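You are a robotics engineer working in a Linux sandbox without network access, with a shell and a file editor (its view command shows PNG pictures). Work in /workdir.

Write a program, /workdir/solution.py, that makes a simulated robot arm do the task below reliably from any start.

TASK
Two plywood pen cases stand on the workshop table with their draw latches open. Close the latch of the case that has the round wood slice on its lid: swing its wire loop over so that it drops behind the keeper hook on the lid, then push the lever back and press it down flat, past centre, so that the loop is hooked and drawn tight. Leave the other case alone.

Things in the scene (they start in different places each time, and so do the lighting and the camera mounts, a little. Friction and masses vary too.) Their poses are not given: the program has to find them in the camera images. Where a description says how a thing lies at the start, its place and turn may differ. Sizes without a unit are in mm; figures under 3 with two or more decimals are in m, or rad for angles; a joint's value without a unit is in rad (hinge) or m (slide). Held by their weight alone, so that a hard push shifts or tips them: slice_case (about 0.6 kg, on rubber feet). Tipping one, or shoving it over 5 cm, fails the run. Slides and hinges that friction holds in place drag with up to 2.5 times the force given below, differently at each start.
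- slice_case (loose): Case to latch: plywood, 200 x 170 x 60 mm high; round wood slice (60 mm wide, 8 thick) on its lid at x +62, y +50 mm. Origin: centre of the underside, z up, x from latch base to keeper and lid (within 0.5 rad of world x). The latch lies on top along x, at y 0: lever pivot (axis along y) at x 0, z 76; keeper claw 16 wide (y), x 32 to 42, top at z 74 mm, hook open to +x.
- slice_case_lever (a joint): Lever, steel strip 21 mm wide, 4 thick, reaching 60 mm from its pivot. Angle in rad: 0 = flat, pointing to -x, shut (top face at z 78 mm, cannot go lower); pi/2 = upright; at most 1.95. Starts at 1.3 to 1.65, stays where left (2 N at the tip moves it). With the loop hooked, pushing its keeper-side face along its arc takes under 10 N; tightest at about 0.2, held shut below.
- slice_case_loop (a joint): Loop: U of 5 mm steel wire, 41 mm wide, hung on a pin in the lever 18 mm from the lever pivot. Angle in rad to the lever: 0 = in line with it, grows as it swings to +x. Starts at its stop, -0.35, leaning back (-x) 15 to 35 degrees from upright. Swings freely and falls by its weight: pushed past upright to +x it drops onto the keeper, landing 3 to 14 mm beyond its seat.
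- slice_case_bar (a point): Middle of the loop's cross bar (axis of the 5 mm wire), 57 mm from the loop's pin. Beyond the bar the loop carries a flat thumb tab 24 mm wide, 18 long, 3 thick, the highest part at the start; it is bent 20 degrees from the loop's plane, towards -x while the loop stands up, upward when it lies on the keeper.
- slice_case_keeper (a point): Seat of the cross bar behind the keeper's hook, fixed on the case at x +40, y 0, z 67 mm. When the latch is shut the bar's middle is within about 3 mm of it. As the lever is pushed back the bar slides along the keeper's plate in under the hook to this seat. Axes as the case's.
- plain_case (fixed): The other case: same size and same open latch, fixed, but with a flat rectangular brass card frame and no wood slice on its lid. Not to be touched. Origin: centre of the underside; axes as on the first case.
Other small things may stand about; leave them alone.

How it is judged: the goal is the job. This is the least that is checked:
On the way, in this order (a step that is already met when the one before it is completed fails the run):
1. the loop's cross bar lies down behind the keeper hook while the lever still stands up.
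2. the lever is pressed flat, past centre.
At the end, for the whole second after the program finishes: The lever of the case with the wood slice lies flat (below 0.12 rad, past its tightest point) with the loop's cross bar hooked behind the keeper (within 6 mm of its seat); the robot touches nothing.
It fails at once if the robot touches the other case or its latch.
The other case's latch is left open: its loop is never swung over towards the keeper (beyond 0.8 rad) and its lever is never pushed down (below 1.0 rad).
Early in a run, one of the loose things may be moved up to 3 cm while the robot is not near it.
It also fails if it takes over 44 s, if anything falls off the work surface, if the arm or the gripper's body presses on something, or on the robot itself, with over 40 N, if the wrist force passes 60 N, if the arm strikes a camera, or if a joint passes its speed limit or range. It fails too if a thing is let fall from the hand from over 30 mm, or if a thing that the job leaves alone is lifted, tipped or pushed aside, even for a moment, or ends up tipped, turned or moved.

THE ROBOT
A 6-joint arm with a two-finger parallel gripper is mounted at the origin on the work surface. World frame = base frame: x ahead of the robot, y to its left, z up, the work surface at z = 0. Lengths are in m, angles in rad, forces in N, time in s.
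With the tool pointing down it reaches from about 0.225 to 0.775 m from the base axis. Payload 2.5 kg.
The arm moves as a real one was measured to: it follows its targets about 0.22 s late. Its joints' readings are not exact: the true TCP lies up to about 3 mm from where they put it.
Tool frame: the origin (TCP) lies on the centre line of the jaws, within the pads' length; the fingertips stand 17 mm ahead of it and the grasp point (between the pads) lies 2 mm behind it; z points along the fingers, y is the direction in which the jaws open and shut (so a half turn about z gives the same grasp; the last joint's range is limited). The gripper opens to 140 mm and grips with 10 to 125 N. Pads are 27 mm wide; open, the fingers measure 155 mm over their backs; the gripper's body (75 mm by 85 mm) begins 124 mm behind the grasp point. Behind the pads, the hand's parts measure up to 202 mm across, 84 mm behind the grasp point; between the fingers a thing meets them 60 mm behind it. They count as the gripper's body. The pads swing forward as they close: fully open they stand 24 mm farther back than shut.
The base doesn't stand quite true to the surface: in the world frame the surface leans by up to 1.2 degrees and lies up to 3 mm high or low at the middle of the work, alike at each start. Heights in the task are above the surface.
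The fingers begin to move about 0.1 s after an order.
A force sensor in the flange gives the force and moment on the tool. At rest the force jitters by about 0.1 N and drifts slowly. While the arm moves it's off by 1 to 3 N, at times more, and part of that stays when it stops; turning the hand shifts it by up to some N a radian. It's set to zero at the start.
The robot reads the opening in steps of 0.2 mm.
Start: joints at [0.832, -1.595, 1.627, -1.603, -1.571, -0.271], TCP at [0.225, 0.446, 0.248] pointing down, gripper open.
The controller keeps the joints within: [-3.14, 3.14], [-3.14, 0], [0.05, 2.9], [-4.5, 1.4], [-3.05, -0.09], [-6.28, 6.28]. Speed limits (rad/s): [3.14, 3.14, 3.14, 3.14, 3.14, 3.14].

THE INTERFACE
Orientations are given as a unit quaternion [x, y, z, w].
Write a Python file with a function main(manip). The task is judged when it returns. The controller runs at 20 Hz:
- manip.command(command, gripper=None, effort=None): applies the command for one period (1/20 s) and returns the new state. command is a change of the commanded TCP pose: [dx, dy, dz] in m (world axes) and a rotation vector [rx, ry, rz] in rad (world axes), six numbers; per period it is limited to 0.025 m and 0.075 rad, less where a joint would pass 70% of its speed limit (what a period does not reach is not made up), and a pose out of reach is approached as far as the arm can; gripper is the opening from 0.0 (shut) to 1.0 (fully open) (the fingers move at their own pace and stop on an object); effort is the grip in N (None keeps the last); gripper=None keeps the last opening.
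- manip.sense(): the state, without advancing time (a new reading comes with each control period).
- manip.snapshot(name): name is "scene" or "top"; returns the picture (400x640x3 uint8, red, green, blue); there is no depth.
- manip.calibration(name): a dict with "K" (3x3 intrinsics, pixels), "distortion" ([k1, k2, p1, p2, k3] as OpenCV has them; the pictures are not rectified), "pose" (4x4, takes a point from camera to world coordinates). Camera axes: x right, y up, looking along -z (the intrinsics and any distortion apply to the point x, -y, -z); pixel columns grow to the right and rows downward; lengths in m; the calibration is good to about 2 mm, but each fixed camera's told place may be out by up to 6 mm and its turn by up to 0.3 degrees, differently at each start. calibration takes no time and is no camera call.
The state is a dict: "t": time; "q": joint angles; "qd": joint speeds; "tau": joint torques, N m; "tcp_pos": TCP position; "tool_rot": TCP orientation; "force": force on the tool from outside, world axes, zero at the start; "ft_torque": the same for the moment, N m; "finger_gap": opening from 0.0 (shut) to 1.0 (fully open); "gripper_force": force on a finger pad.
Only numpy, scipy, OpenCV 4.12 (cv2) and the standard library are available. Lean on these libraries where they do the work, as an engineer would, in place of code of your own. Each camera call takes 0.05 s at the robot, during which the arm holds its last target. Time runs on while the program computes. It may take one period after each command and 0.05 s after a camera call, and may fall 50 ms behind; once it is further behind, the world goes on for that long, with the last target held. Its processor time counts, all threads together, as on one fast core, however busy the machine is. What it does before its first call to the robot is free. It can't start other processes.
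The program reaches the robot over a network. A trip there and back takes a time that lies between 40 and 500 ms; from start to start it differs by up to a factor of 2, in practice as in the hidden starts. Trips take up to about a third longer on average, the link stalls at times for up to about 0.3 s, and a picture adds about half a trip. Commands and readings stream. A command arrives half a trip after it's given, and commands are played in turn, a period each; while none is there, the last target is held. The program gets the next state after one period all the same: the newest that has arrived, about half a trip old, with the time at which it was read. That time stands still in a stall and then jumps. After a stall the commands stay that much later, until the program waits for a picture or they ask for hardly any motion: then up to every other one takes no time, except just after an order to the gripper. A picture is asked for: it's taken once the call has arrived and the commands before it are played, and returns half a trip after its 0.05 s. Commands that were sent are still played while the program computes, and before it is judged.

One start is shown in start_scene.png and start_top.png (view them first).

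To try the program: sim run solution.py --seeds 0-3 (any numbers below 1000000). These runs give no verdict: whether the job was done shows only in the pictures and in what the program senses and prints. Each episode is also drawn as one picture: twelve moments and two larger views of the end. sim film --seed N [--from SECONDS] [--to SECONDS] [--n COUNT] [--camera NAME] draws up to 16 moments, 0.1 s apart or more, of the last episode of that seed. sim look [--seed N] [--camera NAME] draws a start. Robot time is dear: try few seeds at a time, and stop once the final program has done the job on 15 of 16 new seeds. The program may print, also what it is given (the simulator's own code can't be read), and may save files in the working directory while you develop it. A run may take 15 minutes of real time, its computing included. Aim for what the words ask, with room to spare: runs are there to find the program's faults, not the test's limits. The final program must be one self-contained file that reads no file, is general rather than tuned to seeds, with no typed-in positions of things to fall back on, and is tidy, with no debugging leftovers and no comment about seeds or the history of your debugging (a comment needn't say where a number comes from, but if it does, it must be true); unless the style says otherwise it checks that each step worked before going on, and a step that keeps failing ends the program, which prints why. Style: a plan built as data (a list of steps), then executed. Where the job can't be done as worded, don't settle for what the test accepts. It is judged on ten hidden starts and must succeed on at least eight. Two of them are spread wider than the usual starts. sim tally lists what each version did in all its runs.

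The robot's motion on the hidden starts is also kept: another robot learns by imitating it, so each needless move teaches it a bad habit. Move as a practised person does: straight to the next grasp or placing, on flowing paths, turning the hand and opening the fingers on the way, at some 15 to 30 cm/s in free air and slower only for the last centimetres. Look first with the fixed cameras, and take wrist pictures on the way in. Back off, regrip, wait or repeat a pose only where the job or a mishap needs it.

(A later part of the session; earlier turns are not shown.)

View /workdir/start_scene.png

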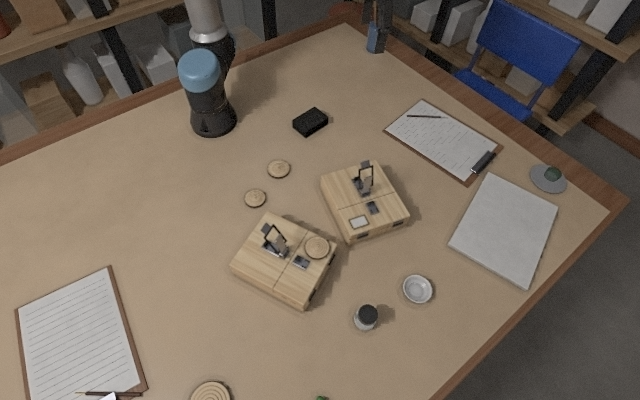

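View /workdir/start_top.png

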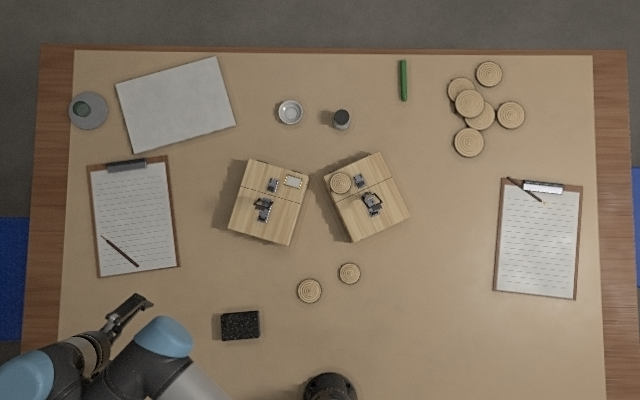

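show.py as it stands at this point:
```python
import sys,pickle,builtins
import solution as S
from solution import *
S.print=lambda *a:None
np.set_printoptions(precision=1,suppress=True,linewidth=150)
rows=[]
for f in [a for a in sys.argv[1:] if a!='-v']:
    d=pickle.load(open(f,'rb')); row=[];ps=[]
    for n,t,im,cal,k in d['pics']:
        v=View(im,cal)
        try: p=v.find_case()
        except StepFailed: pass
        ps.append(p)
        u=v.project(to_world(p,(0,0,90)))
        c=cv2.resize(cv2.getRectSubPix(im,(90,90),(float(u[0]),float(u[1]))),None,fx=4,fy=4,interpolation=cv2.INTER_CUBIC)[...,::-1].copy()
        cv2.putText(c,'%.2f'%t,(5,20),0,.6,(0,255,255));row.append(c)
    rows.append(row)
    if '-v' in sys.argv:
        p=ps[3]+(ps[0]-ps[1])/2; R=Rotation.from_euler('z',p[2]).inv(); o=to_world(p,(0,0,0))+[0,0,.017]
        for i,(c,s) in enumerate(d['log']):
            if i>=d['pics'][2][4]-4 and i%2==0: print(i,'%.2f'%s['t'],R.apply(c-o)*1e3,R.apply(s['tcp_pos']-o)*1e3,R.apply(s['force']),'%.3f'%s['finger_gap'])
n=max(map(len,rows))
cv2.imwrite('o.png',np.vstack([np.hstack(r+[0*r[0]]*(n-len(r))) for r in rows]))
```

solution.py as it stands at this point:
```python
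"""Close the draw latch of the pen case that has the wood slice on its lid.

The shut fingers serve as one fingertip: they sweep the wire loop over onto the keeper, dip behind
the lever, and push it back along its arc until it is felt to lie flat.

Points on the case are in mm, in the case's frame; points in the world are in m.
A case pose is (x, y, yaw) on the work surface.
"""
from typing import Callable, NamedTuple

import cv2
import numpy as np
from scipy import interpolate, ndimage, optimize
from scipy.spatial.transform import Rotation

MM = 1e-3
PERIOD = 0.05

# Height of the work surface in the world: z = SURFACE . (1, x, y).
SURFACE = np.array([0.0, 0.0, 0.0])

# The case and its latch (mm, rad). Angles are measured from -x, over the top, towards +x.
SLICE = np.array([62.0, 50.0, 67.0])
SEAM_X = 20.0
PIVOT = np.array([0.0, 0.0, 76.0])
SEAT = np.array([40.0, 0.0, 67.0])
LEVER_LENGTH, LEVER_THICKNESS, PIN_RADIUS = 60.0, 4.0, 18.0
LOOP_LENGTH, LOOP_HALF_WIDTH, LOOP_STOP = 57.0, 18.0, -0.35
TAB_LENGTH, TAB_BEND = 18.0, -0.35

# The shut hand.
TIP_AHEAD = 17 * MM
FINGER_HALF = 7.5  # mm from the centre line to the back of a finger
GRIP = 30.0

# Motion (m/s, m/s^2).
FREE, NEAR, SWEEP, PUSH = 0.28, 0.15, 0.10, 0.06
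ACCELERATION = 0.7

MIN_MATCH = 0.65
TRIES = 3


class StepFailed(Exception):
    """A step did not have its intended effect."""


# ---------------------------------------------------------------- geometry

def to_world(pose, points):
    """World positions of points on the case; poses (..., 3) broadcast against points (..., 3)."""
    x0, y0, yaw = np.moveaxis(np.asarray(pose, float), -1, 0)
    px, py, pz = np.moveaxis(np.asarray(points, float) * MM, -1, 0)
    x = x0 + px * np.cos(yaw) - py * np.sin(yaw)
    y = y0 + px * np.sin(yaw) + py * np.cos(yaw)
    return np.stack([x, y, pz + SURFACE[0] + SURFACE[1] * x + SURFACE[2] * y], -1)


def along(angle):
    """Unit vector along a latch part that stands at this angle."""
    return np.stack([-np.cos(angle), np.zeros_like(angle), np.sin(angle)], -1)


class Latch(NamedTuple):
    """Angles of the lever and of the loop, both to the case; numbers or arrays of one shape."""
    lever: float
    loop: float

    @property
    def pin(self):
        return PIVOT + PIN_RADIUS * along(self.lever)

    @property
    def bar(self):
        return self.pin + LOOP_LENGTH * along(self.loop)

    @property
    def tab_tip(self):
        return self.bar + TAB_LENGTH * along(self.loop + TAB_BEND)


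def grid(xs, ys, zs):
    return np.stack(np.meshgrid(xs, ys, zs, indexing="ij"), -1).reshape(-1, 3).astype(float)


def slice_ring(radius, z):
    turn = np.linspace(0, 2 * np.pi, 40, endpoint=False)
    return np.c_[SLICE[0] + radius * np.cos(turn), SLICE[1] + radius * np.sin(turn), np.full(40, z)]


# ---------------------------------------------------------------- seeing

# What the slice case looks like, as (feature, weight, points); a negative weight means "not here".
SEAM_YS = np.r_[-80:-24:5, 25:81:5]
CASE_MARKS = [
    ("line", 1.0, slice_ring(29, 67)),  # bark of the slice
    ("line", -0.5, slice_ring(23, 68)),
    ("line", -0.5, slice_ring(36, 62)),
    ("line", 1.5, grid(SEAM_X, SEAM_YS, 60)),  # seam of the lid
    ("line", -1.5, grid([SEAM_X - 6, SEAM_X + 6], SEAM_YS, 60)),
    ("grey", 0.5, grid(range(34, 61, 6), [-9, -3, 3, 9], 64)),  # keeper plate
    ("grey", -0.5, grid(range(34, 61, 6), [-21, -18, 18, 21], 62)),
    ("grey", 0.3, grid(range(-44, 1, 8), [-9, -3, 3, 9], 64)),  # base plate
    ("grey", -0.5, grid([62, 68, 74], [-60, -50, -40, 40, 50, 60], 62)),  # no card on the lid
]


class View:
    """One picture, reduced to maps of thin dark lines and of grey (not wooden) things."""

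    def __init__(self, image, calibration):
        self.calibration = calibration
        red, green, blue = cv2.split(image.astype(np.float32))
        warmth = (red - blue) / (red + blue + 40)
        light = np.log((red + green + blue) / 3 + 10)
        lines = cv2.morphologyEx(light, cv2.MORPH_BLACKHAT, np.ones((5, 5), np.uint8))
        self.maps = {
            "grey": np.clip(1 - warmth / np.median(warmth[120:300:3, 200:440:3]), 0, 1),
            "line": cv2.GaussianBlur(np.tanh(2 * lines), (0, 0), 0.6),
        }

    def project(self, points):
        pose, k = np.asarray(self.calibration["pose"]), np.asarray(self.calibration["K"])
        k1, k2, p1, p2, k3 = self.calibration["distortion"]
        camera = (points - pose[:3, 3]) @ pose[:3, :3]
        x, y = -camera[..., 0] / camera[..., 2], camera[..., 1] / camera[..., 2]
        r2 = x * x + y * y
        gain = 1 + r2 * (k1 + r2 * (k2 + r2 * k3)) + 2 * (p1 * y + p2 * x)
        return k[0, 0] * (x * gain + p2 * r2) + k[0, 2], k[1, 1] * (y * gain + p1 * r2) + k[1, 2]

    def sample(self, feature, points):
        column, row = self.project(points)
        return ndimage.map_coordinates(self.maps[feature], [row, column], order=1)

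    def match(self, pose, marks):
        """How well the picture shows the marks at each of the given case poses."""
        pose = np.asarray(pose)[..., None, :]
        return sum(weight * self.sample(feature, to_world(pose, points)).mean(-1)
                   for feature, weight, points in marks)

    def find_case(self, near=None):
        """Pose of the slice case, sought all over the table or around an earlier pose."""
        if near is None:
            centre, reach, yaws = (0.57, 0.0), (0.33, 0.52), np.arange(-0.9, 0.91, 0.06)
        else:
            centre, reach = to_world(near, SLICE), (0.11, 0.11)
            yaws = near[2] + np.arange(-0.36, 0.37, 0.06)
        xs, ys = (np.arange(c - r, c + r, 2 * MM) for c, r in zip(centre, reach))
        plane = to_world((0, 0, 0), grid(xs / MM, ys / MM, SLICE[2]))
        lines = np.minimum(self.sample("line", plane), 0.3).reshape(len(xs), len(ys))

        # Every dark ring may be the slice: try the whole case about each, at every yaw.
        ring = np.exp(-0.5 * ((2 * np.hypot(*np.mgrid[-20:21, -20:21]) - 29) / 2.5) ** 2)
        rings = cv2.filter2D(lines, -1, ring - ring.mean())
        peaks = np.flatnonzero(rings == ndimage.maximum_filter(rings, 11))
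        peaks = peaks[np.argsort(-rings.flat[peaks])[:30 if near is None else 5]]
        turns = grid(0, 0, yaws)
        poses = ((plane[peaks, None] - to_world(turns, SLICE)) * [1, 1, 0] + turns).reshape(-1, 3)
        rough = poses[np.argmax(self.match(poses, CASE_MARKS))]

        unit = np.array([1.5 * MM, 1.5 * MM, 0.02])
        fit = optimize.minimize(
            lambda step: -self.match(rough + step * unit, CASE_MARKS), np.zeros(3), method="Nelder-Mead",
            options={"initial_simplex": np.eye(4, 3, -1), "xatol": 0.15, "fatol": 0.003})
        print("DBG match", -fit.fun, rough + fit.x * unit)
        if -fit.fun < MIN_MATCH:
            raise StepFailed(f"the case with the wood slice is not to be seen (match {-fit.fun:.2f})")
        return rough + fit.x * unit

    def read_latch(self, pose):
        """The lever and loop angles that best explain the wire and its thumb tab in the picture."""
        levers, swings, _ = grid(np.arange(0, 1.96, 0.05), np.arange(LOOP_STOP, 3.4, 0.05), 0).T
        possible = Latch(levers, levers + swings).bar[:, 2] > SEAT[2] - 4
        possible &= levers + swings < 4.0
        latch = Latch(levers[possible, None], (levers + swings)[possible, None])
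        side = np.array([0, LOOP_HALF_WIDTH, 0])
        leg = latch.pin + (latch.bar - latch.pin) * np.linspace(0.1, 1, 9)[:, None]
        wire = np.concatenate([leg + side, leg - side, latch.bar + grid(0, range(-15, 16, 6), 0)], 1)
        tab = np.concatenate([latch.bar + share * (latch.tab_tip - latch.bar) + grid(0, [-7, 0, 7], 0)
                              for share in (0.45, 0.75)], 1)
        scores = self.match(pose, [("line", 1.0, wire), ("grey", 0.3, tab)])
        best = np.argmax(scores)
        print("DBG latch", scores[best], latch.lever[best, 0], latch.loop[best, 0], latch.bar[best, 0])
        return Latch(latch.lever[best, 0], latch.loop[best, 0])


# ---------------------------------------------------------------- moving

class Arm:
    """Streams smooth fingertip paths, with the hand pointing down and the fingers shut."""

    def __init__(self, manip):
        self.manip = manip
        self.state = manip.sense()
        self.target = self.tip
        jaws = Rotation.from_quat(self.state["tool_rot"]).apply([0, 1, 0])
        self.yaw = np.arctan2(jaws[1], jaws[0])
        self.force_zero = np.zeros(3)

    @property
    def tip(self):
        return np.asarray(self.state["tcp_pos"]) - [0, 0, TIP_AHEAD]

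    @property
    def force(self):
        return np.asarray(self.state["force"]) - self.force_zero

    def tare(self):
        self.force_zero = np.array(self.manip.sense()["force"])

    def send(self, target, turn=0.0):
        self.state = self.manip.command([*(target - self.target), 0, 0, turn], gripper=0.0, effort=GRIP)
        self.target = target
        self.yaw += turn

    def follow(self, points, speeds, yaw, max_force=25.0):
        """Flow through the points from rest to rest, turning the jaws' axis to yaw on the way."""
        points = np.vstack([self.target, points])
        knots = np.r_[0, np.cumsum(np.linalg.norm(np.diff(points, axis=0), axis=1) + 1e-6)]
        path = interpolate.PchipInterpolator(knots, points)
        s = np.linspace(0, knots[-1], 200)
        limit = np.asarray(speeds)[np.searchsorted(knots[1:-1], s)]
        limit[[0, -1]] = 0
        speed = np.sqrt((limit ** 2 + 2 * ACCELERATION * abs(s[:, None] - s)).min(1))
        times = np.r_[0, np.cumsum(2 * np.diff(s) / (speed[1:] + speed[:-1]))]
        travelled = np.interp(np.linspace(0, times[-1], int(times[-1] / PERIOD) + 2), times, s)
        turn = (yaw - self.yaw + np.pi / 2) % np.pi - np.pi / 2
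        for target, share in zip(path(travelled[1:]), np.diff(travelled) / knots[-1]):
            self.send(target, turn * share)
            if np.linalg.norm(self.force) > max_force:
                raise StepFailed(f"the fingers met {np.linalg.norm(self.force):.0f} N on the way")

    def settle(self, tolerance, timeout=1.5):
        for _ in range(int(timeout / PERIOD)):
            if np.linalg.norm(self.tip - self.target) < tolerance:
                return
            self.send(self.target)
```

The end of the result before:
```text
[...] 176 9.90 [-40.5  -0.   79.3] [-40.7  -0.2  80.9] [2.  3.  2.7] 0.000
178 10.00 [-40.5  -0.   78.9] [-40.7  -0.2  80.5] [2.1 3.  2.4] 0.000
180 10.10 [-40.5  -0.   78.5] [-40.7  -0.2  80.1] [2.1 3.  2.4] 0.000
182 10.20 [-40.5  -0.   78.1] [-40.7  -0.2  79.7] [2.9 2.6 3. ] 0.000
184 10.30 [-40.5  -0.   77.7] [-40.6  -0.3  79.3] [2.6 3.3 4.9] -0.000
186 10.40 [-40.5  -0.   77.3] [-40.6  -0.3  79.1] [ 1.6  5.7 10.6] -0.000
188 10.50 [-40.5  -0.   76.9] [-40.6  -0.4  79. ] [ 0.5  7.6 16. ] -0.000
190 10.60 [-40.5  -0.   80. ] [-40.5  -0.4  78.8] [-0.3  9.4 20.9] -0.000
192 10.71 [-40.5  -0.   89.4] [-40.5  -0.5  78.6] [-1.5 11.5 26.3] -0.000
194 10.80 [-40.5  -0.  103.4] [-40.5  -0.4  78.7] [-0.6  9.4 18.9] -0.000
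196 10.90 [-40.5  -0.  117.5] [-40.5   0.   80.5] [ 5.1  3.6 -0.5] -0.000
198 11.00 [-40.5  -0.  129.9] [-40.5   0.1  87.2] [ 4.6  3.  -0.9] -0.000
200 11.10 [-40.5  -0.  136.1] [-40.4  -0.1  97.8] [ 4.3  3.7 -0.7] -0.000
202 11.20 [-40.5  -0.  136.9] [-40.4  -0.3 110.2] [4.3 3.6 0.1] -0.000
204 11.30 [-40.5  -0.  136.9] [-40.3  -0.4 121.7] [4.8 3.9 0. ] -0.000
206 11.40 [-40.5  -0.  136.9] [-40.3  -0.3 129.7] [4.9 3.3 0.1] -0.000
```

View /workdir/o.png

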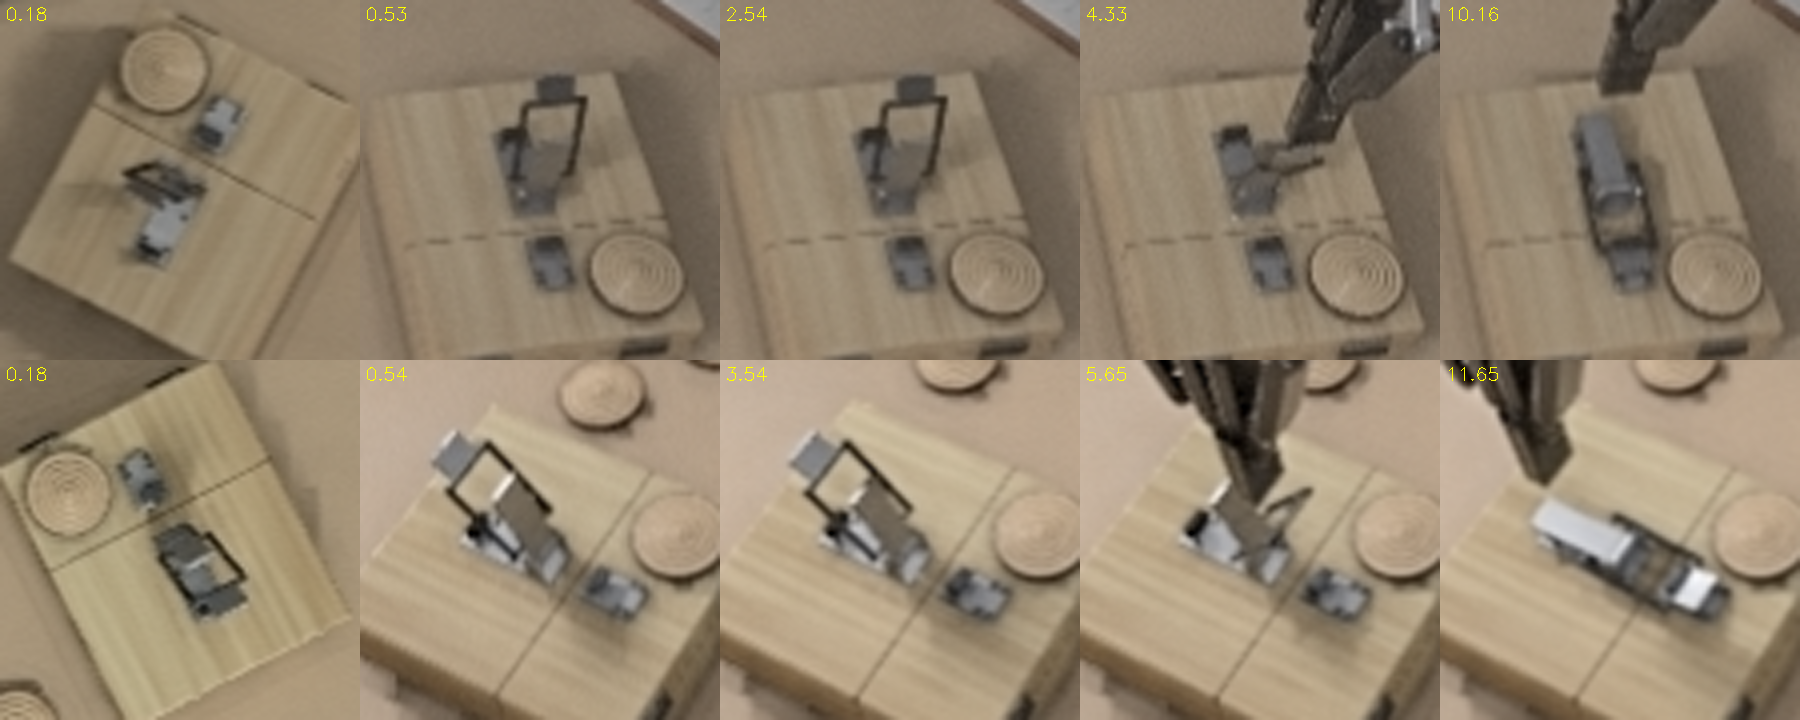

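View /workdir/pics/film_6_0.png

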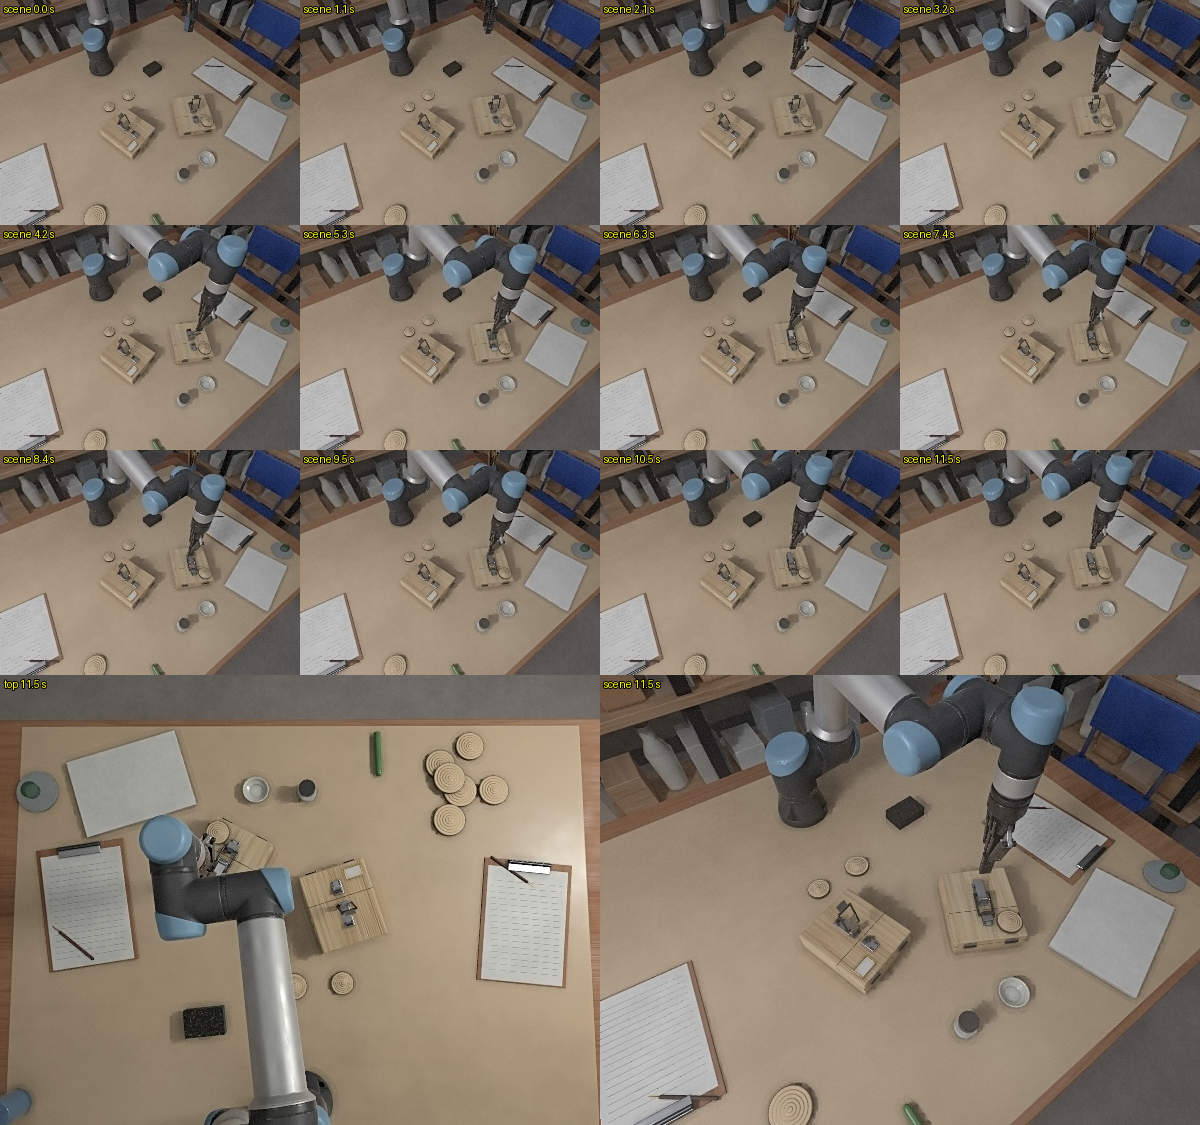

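```bash
cd /workdir; sim film --seed 0 --from 2.1 --to 3.6 --n 16 --camera scene; sim film --seed 1 --from 0.6 --to 3.6 --n 16 --camera scene;  sim film --seed 1 --from 5.1 --to 6.6 --n 16 --camera scene; ls -t pics | head -3
```

```text
picture: /workdir/pics/part_0_0.png
picture: /workdir/pics/part_1_1.png
picture: /workdir/pics/part_2_1.png
part_2_1.png
part_1_1.png
part_0_0.png
```

View /workdir/pics/part_0_0.png

View /workdir/pics/part_1_1.png

View /workdir/pics/part_2_1.png

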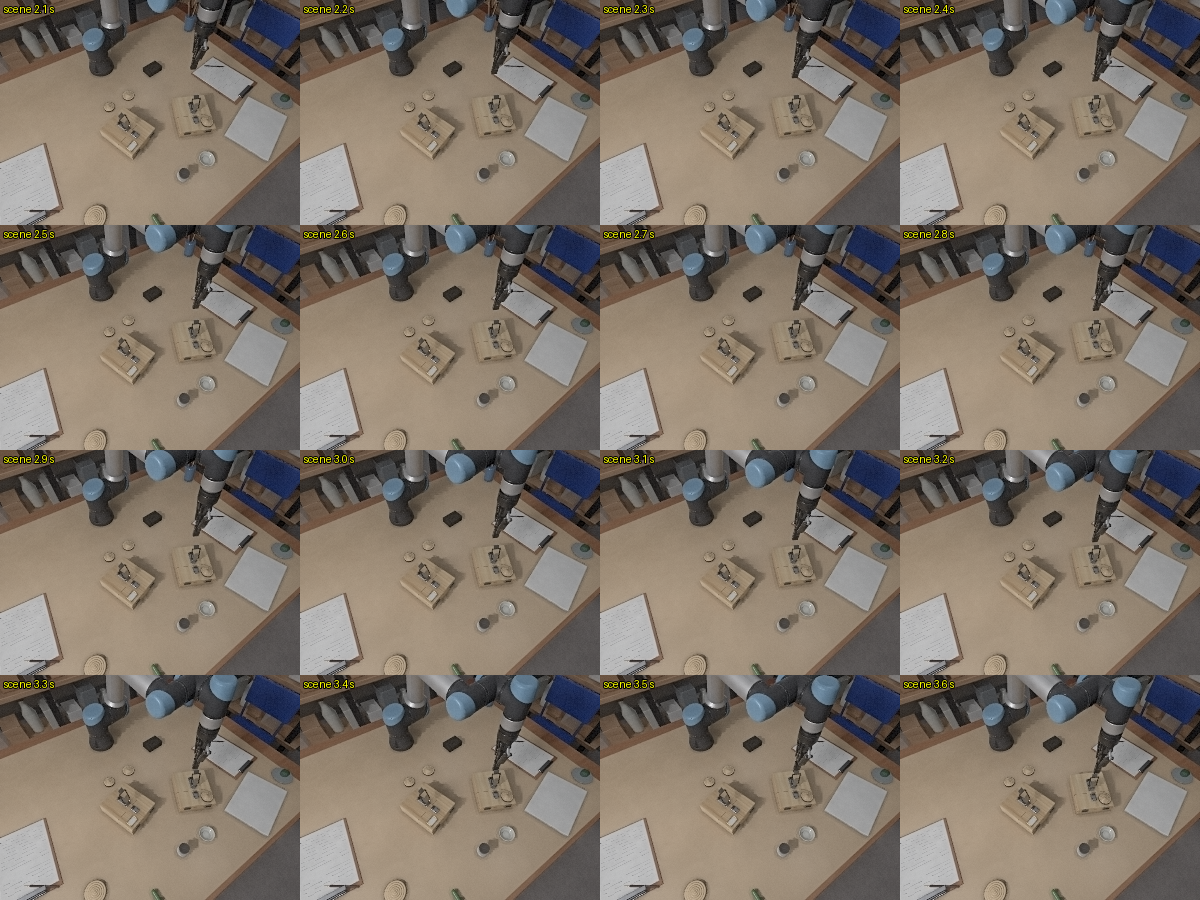

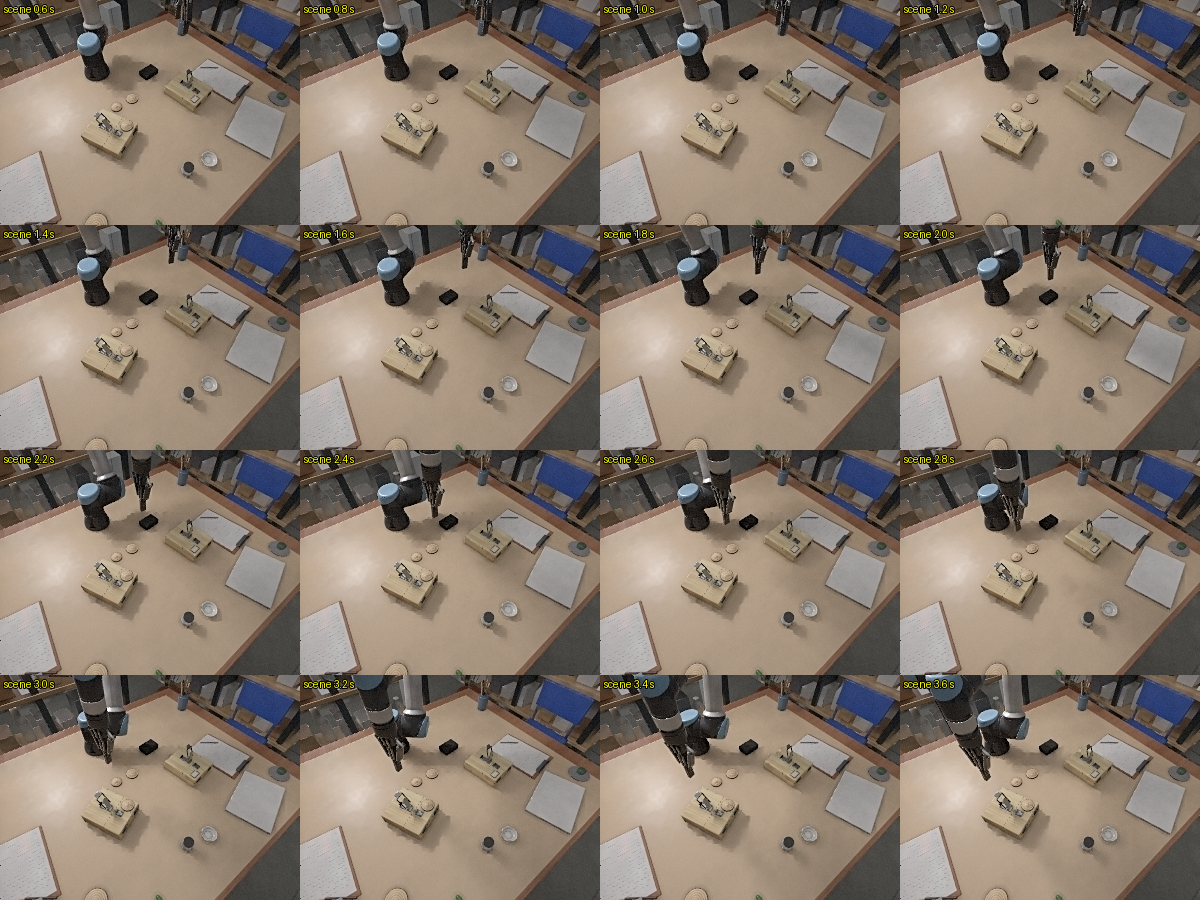

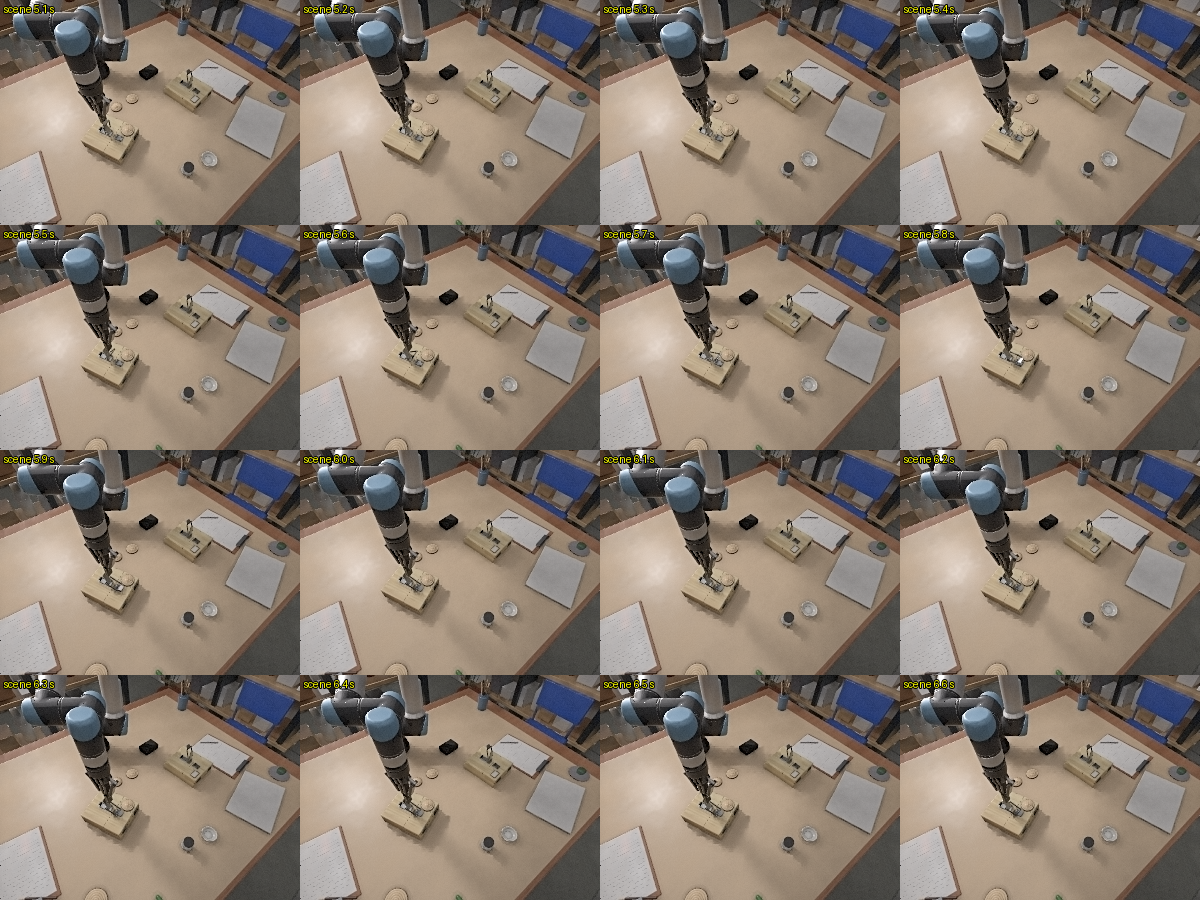

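```bash
cd /workdir; python3 - <<'E'
s=open('solution.py').read()
s=s[:s.index("    def settle(")]
s=s.replace("SURFACE = np.array([0.0, 0.0, 0.0])","SURFACE = np.array([0.002, 0.0, 0.004])")
s=s.replace("FREE, NEAR, SWEEP, PUSH = 0.28, 0.15, 0.10, 0.06","FREE, NEAR, SWEEP, PUSH = 0.28, 0.16, 0.13, 0.07")
s=s.replace("""MIN_MATCH = 0.65
""","""# Where the fingertips go (mm, on the case).
CLEAR_Z = 190.0  # above both latches, however they stand
BEYOND_LEVER = np.array([28.0, 0.0, 149.0])
TAB_OVERLAP = 14.0
PUSH_RADIUS = 50.0
FEEL_RANGE = (4.0, -7.0)  # heights about the flat lever between which it is felt for

# Forces (N). The arm is stiff, so the target's lead on it (m) bounds the press whatever the link does.
BUMP_FORCE, FLAT_FORCE = 20.0, 9.0
PRESS_LEAD, PRESS_SPEED = 1.8 * MM, 5 * MM

MIN_MATCH = 0.62
""")
s=s.replace("max_force=25.0","max_force")
s+='''    def press_down(self, floor):
        """Creep down until something firm is felt; False if the height floor is reached first."""
        for _ in range(int(5.0 / PERIOD)):
            if self.force[2] > FLAT_FORCE and self.tip[2] - self.target[2] < 2 * PRESS_LEAD:
                return True
            if self.tip[2] < floor or np.linalg.norm(self.force) > BUMP_FORCE:
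                break
            step = np.clip(PRESS_LEAD - (self.tip[2] - self.target[2]), 0, PRESS_SPEED * PERIOD)
            self.send(self.target - [0, 0, step])
        return False


# ---------------------------------------------------------------- the job

class Job:
    """What is known of the case, and the actions and checks that the plan is made of."""

    def __init__(self, manip):
        self.manip = manip
        self.arm = Arm(manip)
        self.seen = None  # pose of the case as the scene camera has it
        self.correction = None  # from there to the mean of both cameras
        self.latch = None
        self.felt_flat = False

    @property
    def pose(self):
        return self.seen + self.correction

    def view(self, camera):
        return View(self.manip.snapshot(camera), self.manip.calibration(camera))

    def look(self):
        """Update case and latch from the scene camera, which sees past the hand."""
        view = self.view("scene")
        self.seen = view.find_case(near=self.seen)
        self.latch = view.read_latch(self.seen)

    def move(self, waypoints, max_force=BUMP_FORCE):
        """Take the fingertips through (point on the case, speed) pairs."""
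        points, speeds = zip(*waypoints)
        self.arm.follow(to_world(self.pose, points), speeds, self.pose[2], max_force)

    def rise_to(self, z):
        rise = to_world(self.pose, (0, 0, z))[2] - self.arm.target[2]
        if rise > 5 * MM:
            self.arm.follow([self.arm.target + [0, 0, rise]], [NEAR], self.arm.yaw, np.inf)

    # Actions

    def survey(self):
        from_top = self.view("top").find_case()
        self.seen = from_top
        self.look()
        self.correction = (from_top - self.seen) / 2

    def reach_behind_loop(self):
        self.move([((min(self.latch.tab_tip[0], 0) - 45, 0, CLEAR_Z), FREE)])

    def swing_loop(self):
        """Carry the thumb tab along its arc and past upright, passing over the lever's tip."""
        behind_tab = np.array([-FINGER_HALF, 0, -TAB_OVERLAP])
        arc = [Latch(self.latch.lever, loop).tab_tip + behind_tab
               for loop in np.linspace(min(self.latch.loop, 1.4), 1.7, 4)]
        self.move([(arc[0] - [16, 0, 0], NEAR)] + [(point, SWEEP) for point in arc + [BEYOND_LEVER]])

    def reach_beyond_lever(self):
        self.move([((BEYOND_LEVER[0], 0, CLEAR_Z), FREE)])

    def push_lever(self):
        """Dip to the lever's keeper side and take the finger's edge along its arc, to just short of flat."""
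        angles = np.linspace(max(self.latch.lever, np.pi / 2), FEEL_RANGE[0] / PUSH_RADIUS, 8)
        face = PIVOT + PUSH_RADIUS * along(angles) + LEVER_THICKNESS / 2 * along(angles + np.pi / 2)
        arc = face + [FINGER_HALF, 0, 0]
        self.arm.tare()
        self.move([(arc[0] + [12, 0, 4], SWEEP)] + [(point, PUSH) for point in arc])

    def press_flat(self):
        floor = to_world(self.pose, PIVOT + [-PUSH_RADIUS, 0, LEVER_THICKNESS / 2 + FEEL_RANGE[1]])
        self.felt_flat = self.arm.press_down(floor[2])
        print("DBG felt", self.felt_flat, self.arm.tip, (self.arm.tip[2] - floor[2]) / MM + FEEL_RANGE[1])

    def lift_off(self):
        self.rise_to(PIVOT[2] + 55)

    def back_off(self):
        if self.correction is not None:
            self.rise_to(CLEAR_Z)

    # Checks

    def cameras_agree(self):
        gap = 2 * self.correction
        if np.linalg.norm(gap[:2]) > 30 * MM or abs(gap[2]) > 0.1:
            raise StepFailed("the two cameras disagree on where the case is")

    def lever_stands(self):
        self.look()
        if self.latch.lever < 1.0:
            raise StepFailed(f"the lever does not stand up ({self.latch.lever:.2f} rad)")

    def loop_is_down(self):
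        for _ in range(4):
            self.look()
            if not np.pi / 2 < self.latch.loop < 3.3:  # else it is still falling
                break
        if self.latch.loop < 3.3:
            raise StepFailed(f"the loop still stands ({self.latch.loop:.2f} rad)")
        if self.latch.bar[0] < SEAT[0] - 4:
            raise JobFailed("the loop fell short of the keeper hook")

    def latch_is_shut(self):
        self.look()
        if self.latch.lever > 0.2:
            raise StepFailed(f"the lever is not flat ({self.latch.lever:.2f} rad)")
        if not self.felt_flat:
            raise StepFailed("the lever was not felt to reach its stop")
        if np.linalg.norm(self.latch.bar - SEAT) > 7:
            raise JobFailed("the lever is flat, but the cross bar is not seen in its seat")


class Step(NamedTuple):
    name: str
    actions: list[Callable]
    check: Callable
    before_retry: list[Callable]


PLAN = [
    Step("find the case", [Job.survey], Job.cameras_agree, []),
    Step("reach behind the loop", [Job.reach_behind_loop], Job.lever_stands, []),
    Step("swing the loop over", [Job.swing_loop], Job.loop_is_down,
         [Job.reach_behind_loop, Job.look]),
    Step("shut the lever", [Job.push_lever, Job.press_flat, Job.lift_off], Job.latch_is_shut,
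         [Job.look, Job.reach_beyond_lever]),
]


def execute(step, job):
    for attempt in range(TRIES):
        try:
            for action in (step.before_retry if attempt else []) + step.actions:
                action(job)
            step.check(job)
            return
        except StepFailed as reason:
            print(f"{step.name}, try {attempt + 1}: {reason}")
            job.back_off()
    raise JobFailed(f"could not {step.name} in {TRIES} tries")


def main(manip):
    job = Job(manip)
    try:
        for step in PLAN:
            execute(step, job)
    except JobFailed as reason:
        print(f"Stopped: {reason}.")
    else:
        print("The latch is shut.")
'''
s=s.replace('''    """A step did not have its intended effect."""
''','''    """A step did not have its intended effect; it may be tried again."""


class JobFailed(Exception):
    """Trying again would not help."""
''')
s=s.replace("LEVER_LENGTH, LEVER_THICKNESS, PIN_RADIUS = 60.0, 4.0, 18.0","LEVER_THICKNESS, PIN_RADIUS = 4.0, 18.0")
open('solution.py','w').write(s)
E
cat solution.py log_tail.py > dev.py; (for s in 18 26 35 19; do sim run dev.py --seeds $s; done) | tee run2.txt; python3 show.py $(grep -o 'data/r_.*pkl' run2.txt)
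```

View /workdir/o.png

```text
seed 18: ran (25.17 s, 0.07 s of it while the program computed)
  peaks (forces smoothed over 0.04 s; joint_speed as a share of its limit): {'wrist_N': 17.47, 'joint_speed': 0.23}
  printed:
    DBG match 1.2524986267089844 [ 0.6144 -0.1944 -0.4142]
    DBG match 1.2449458837509155 [ 0.6174 -0.1964 -0.4176]
    DBG latch 0.94315964 1.25 1.05 [-34.0374   0.     142.5248]
    DBG match 1.2316752672195435 [ 0.621  -0.1663 -0.4221]
    DBG latch 0.918851 1.3 1.05 [-33.1765   0.     142.7872]
    DBG match 1.1848266124725342 [ 0.6206 -0.1666 -0.4193]
    DBG latch 0.8165106 1.55 1.9499999999999997 [ 20.726    0.     146.9468]
    DBG match 1.1741098165512085 [ 0.6208 -0.1666 -0.4191]
    DBG latch 0.78766567 1.9500000000000002 2.1 [ 35.4395   0.     141.9242]
    DBG match 1.1697933673858643 [ 0.6207 -0.1668 -0.4184]
    DBG latch 0.90328133 1.9500000000000002 2.55 [ 53.9763   0.     124.5092]
    DBG match 1.1403015851974487 [ 0.6209 -0.1664 -0.4205]
    DBG latch 0.82327247 1.4000000000000001 3.249999999999999 [53.606  0.    87.571]
    swing the loop over, try 1: the loop still stands (3.25 rad)
    DBG match 1.1991665363311768 [ 0.6209 -0.1664 -0.4209]
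    DBG latch 0.92465365 1.25 3.3999999999999995 [49.4317  0.     78.5159]
    DBG match 1.1523818969726562 [ 0.6208 -0.1665 -0.42  ]
    DBG latch 0.936831 1.2000000000000002 3.4499999999999997 [47.7882  0.     75.4748]
    DBG felt True [ 0.5812 -0.1486  0.0802] 0.7513721521652865
    DBG match 1.297118902206421 [ 0.6195 -0.1667 -0.4176]
    DBG latch 0.79179007 0.25 3.4499999999999993 [36.8702  0.     63.1514]
    shut the lever, try 1: the lever is not flat (0.25 rad)
    DBG match 1.3077881336212158 [ 0.6195 -0.1666 -0.4195]
    DBG latch 0.79939604 0.25 3.4499999999999993 [36.8702  0.     63.1514]
    DBG felt True [ 0.5796 -0.1486  0.0802] 0.7374111193410089
    DBG match 1.3008760213851929 [ 0.6195 -0.1666 -0.4195]
    DBG latch 0.7980488 0.25 3.4499999999999993 [36.8702  0.     63.1514]
    shut the lever, try 2: the lever is not flat (0.25 rad)
    DBG match 1.3124338388442993 [ 0.6195 -0.1666 -0.4195]
    DBG latch 0.798971 0.25 3.4499999999999993 [36.8702  0.     63.1514]
    DBG felt True [ 0.5796 -0.1486  0.0802] 0.7374111193410089
    DBG match 1.3068275451660156 [ 0.6195 -0.1666 -0.4195]
    DBG latch 0.7999798 0.25 3.4499999999999993 [36.8702  0.     63.1514]
    shut the lever, try 3: the lever is not flat (0.25 rad)
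    Stopped: could not shut the lever in 3 tries.
    data/r_4144309.pkl
seed 18 drawn, picture: /workdir/pics/film_7_18.png
1 run
seed 26: ran (9.83 s, 0.07 s of it while the program computed)
  peaks (forces smoothed over 0.04 s; joint_speed as a share of its limit): {'wrist_N': 13.31, 'joint_speed': 0.34}
  printed:
    DBG match 1.1293357610702515 [0.5797 0.2551 0.2112]
    DBG match 1.1911988258361816 [0.587  0.2563 0.2112]
    DBG latch 0.90484506 1.3 1.05 [-33.1765   0.     142.7872]
    DBG match 1.2640413045883179 [0.587  0.2561 0.2096]
    DBG latch 0.89528143 1.3 1.05 [-33.1765   0.     142.7872]
    DBG match 1.2715425491333008 [0.5868 0.2563 0.2092]
    DBG latch 0.6348647 1.5 1.7999999999999998 [ 11.6772   0.     149.4642]
    DBG match 1.2874407768249512 [0.5867 0.2549 0.2254]
    DBG latch 0.6533984 1.3 2.3 [ 33.1628   0.     135.8492]
    DBG match 1.190910816192627 [0.6059 0.2673 0.2181]
    DBG latch 0.6900495 1.4000000000000001 2.75 [ 49.6258   0.     115.4928]
    DBG match 1.1673799753189087 [0.6061 0.2669 0.2161]
    DBG latch 0.88121754 1.25 3.3999999999999995 [49.4317  0.     78.5159]
    DBG felt True [0.5617 0.2573 0.0814] 0.42536954295593077
    DBG match 1.206801176071167 [0.6032 0.2698 0.21  ]
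    DBG latch 1.0004332 0.0 3.299999999999999 [38.2863  0.     67.0085]
    The latch is shut.
    data/r_4302721.pkl
seed 26 drawn, picture: /workdir/pics/film_8_26.png
1 run
seed 35: ran (13.47 s, 0.08 s of it while the program computed)
  peaks (forces smoothed over 0.04 s; joint_speed as a share of its limit): {'wrist_N': 13.27, 'joint_speed': 0.35}
  printed:
    DBG match 1.0365016460418701 [ 0.5485 -0.2947  0.4467]
    DBG match 1.3215174674987793 [ 0.5489 -0.3004  0.4396]
    DBG latch 0.96899045 1.25 1.4 [-15.3639   0.     149.2524]
    DBG match 1.341522216796875 [ 0.5685 -0.3061  0.4397]
    DBG latch 0.9938015 1.1 1.45 [-15.0334   0.     148.6264]
    DBG match 1.2510799169540405 [ 0.5688 -0.3068  0.4437]
    DBG latch 0.66612947 1.6 1.9 [ 18.9531   0.     147.9314]
    DBG match 1.2875336408615112 [ 0.5688 -0.307   0.4422]
    DBG latch 0.7257124 1.5 2.15 [ 29.9261   0.     141.6581]
    DBG match 1.1976450681686401 [ 0.5687 -0.3065  0.4415]
    DBG latch 0.96754634 1.4000000000000001 2.6499999999999995 [ 47.1908   0.     120.6438]
    DBG match 1.180930256843567 [ 0.5691 -0.3069  0.4416]
    DBG latch 0.9458399 1.9000000000000001 2.9 [ 61.1638   0.     106.6706]
    swing the loop over, try 1: the loop still stands (2.90 rad)
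    DBG match 1.2837966680526733 [ 0.5682 -0.3055  0.4392]
    DBG latch 1.0462544 1.55 3.6999999999999993 [47.9674  0.     63.7954]
    DBG match 1.2369638681411743 [ 0.5685 -0.3061  0.4416]
    DBG latch 1.064434 1.55 3.6999999999999993 [47.9674  0.     63.7954]
    DBG felt True [ 0.5307 -0.3215  0.0794] 0.7175252457198917
    DBG match 1.3365696668624878 [ 0.5676 -0.3062  0.4427]
    DBG latch 1.0035197 0.0 3.1999999999999993 [38.9028  0.     72.6727]
    The latch is shut.
    data/r_4208286.pkl
seed 35 drawn, picture: /workdir/pics/film_9_35.png
1 run
seed 19: ran (13.77 s, 0.12 s of it while the program computed)
  peaks (forces smoothed over 0.04 s; joint_speed as a share of its limit): {'wrist_N': 18.61, 'joint_speed': 0.29}
  printed:
    DBG match 1.2738642692565918 [ 0.4355 -0.2402 -0.4329]
    DBG match 1.1660228967666626 [ 0.4276 -0.243  -0.4454]
    DBG latch 0.914646 1.6500000000000001 1.3000000000000003 [-13.8233   0.     148.8664]
    DBG match 1.2533464431762695 [ 0.4275 -0.2427 -0.4455]
    DBG latch 0.9393506 1.6500000000000001 1.3000000000000003 [-13.8233   0.     148.8664]
    DBG match 1.2330045700073242 [ 0.4462 -0.231  -0.4454]
    DBG latch 0.72726977 1.6500000000000001 1.75 [ 11.5842   0.     150.0308]
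    DBG match 1.24813711643219 [ 0.4462 -0.231  -0.4454]
    DBG latch 0.62701386 1.7000000000000002 1.9 [ 20.7467   0.     147.7891]
    DBG match 1.23829185962677 [ 0.4459 -0.2312 -0.4425]
    DBG latch 0.597726 1.6500000000000001 2.25 [ 37.2301   0.     138.2937]
    DBG match 1.202839732170105 [ 0.446  -0.2312 -0.4447]
    DBG latch 0.9507452 1.6 2.9 [ 55.8702   0.     107.6295]
    swing the loop over, try 1: the loop still stands (2.90 rad)
    DBG match 1.273422360420227 [ 0.4462 -0.2312 -0.4442]
    DBG latch 0.933522 1.6 3.6499999999999995 [50.3163  0.     66.2455]
    DBG match 1.2566239833831787 [ 0.4462 -0.2312 -0.4442]
    DBG latch 0.9310483 1.6 3.6499999999999995 [50.3163  0.     66.2455]
    DBG felt True [ 0.4124 -0.2123  0.0789] -0.23971879235520266
    DBG match 1.3818457126617432 [ 0.4456 -0.2315 -0.4408]
    DBG latch 0.9834753 0.0 3.149999999999999 [38.998   0.     75.5208]
    Stopped: the lever is flat, but the cross bar is not seen in its seat.
    data/r_4273720.pkl
seed 19 drawn, picture: /workdir/pics/film_10_19.png
1 run
```

```text
read_image /workdir/o.png failed: ret.returncode=1, ret.stderr=b'convert: the picture is 5040x1440 pixels; each side may be at most 4096\n'
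```

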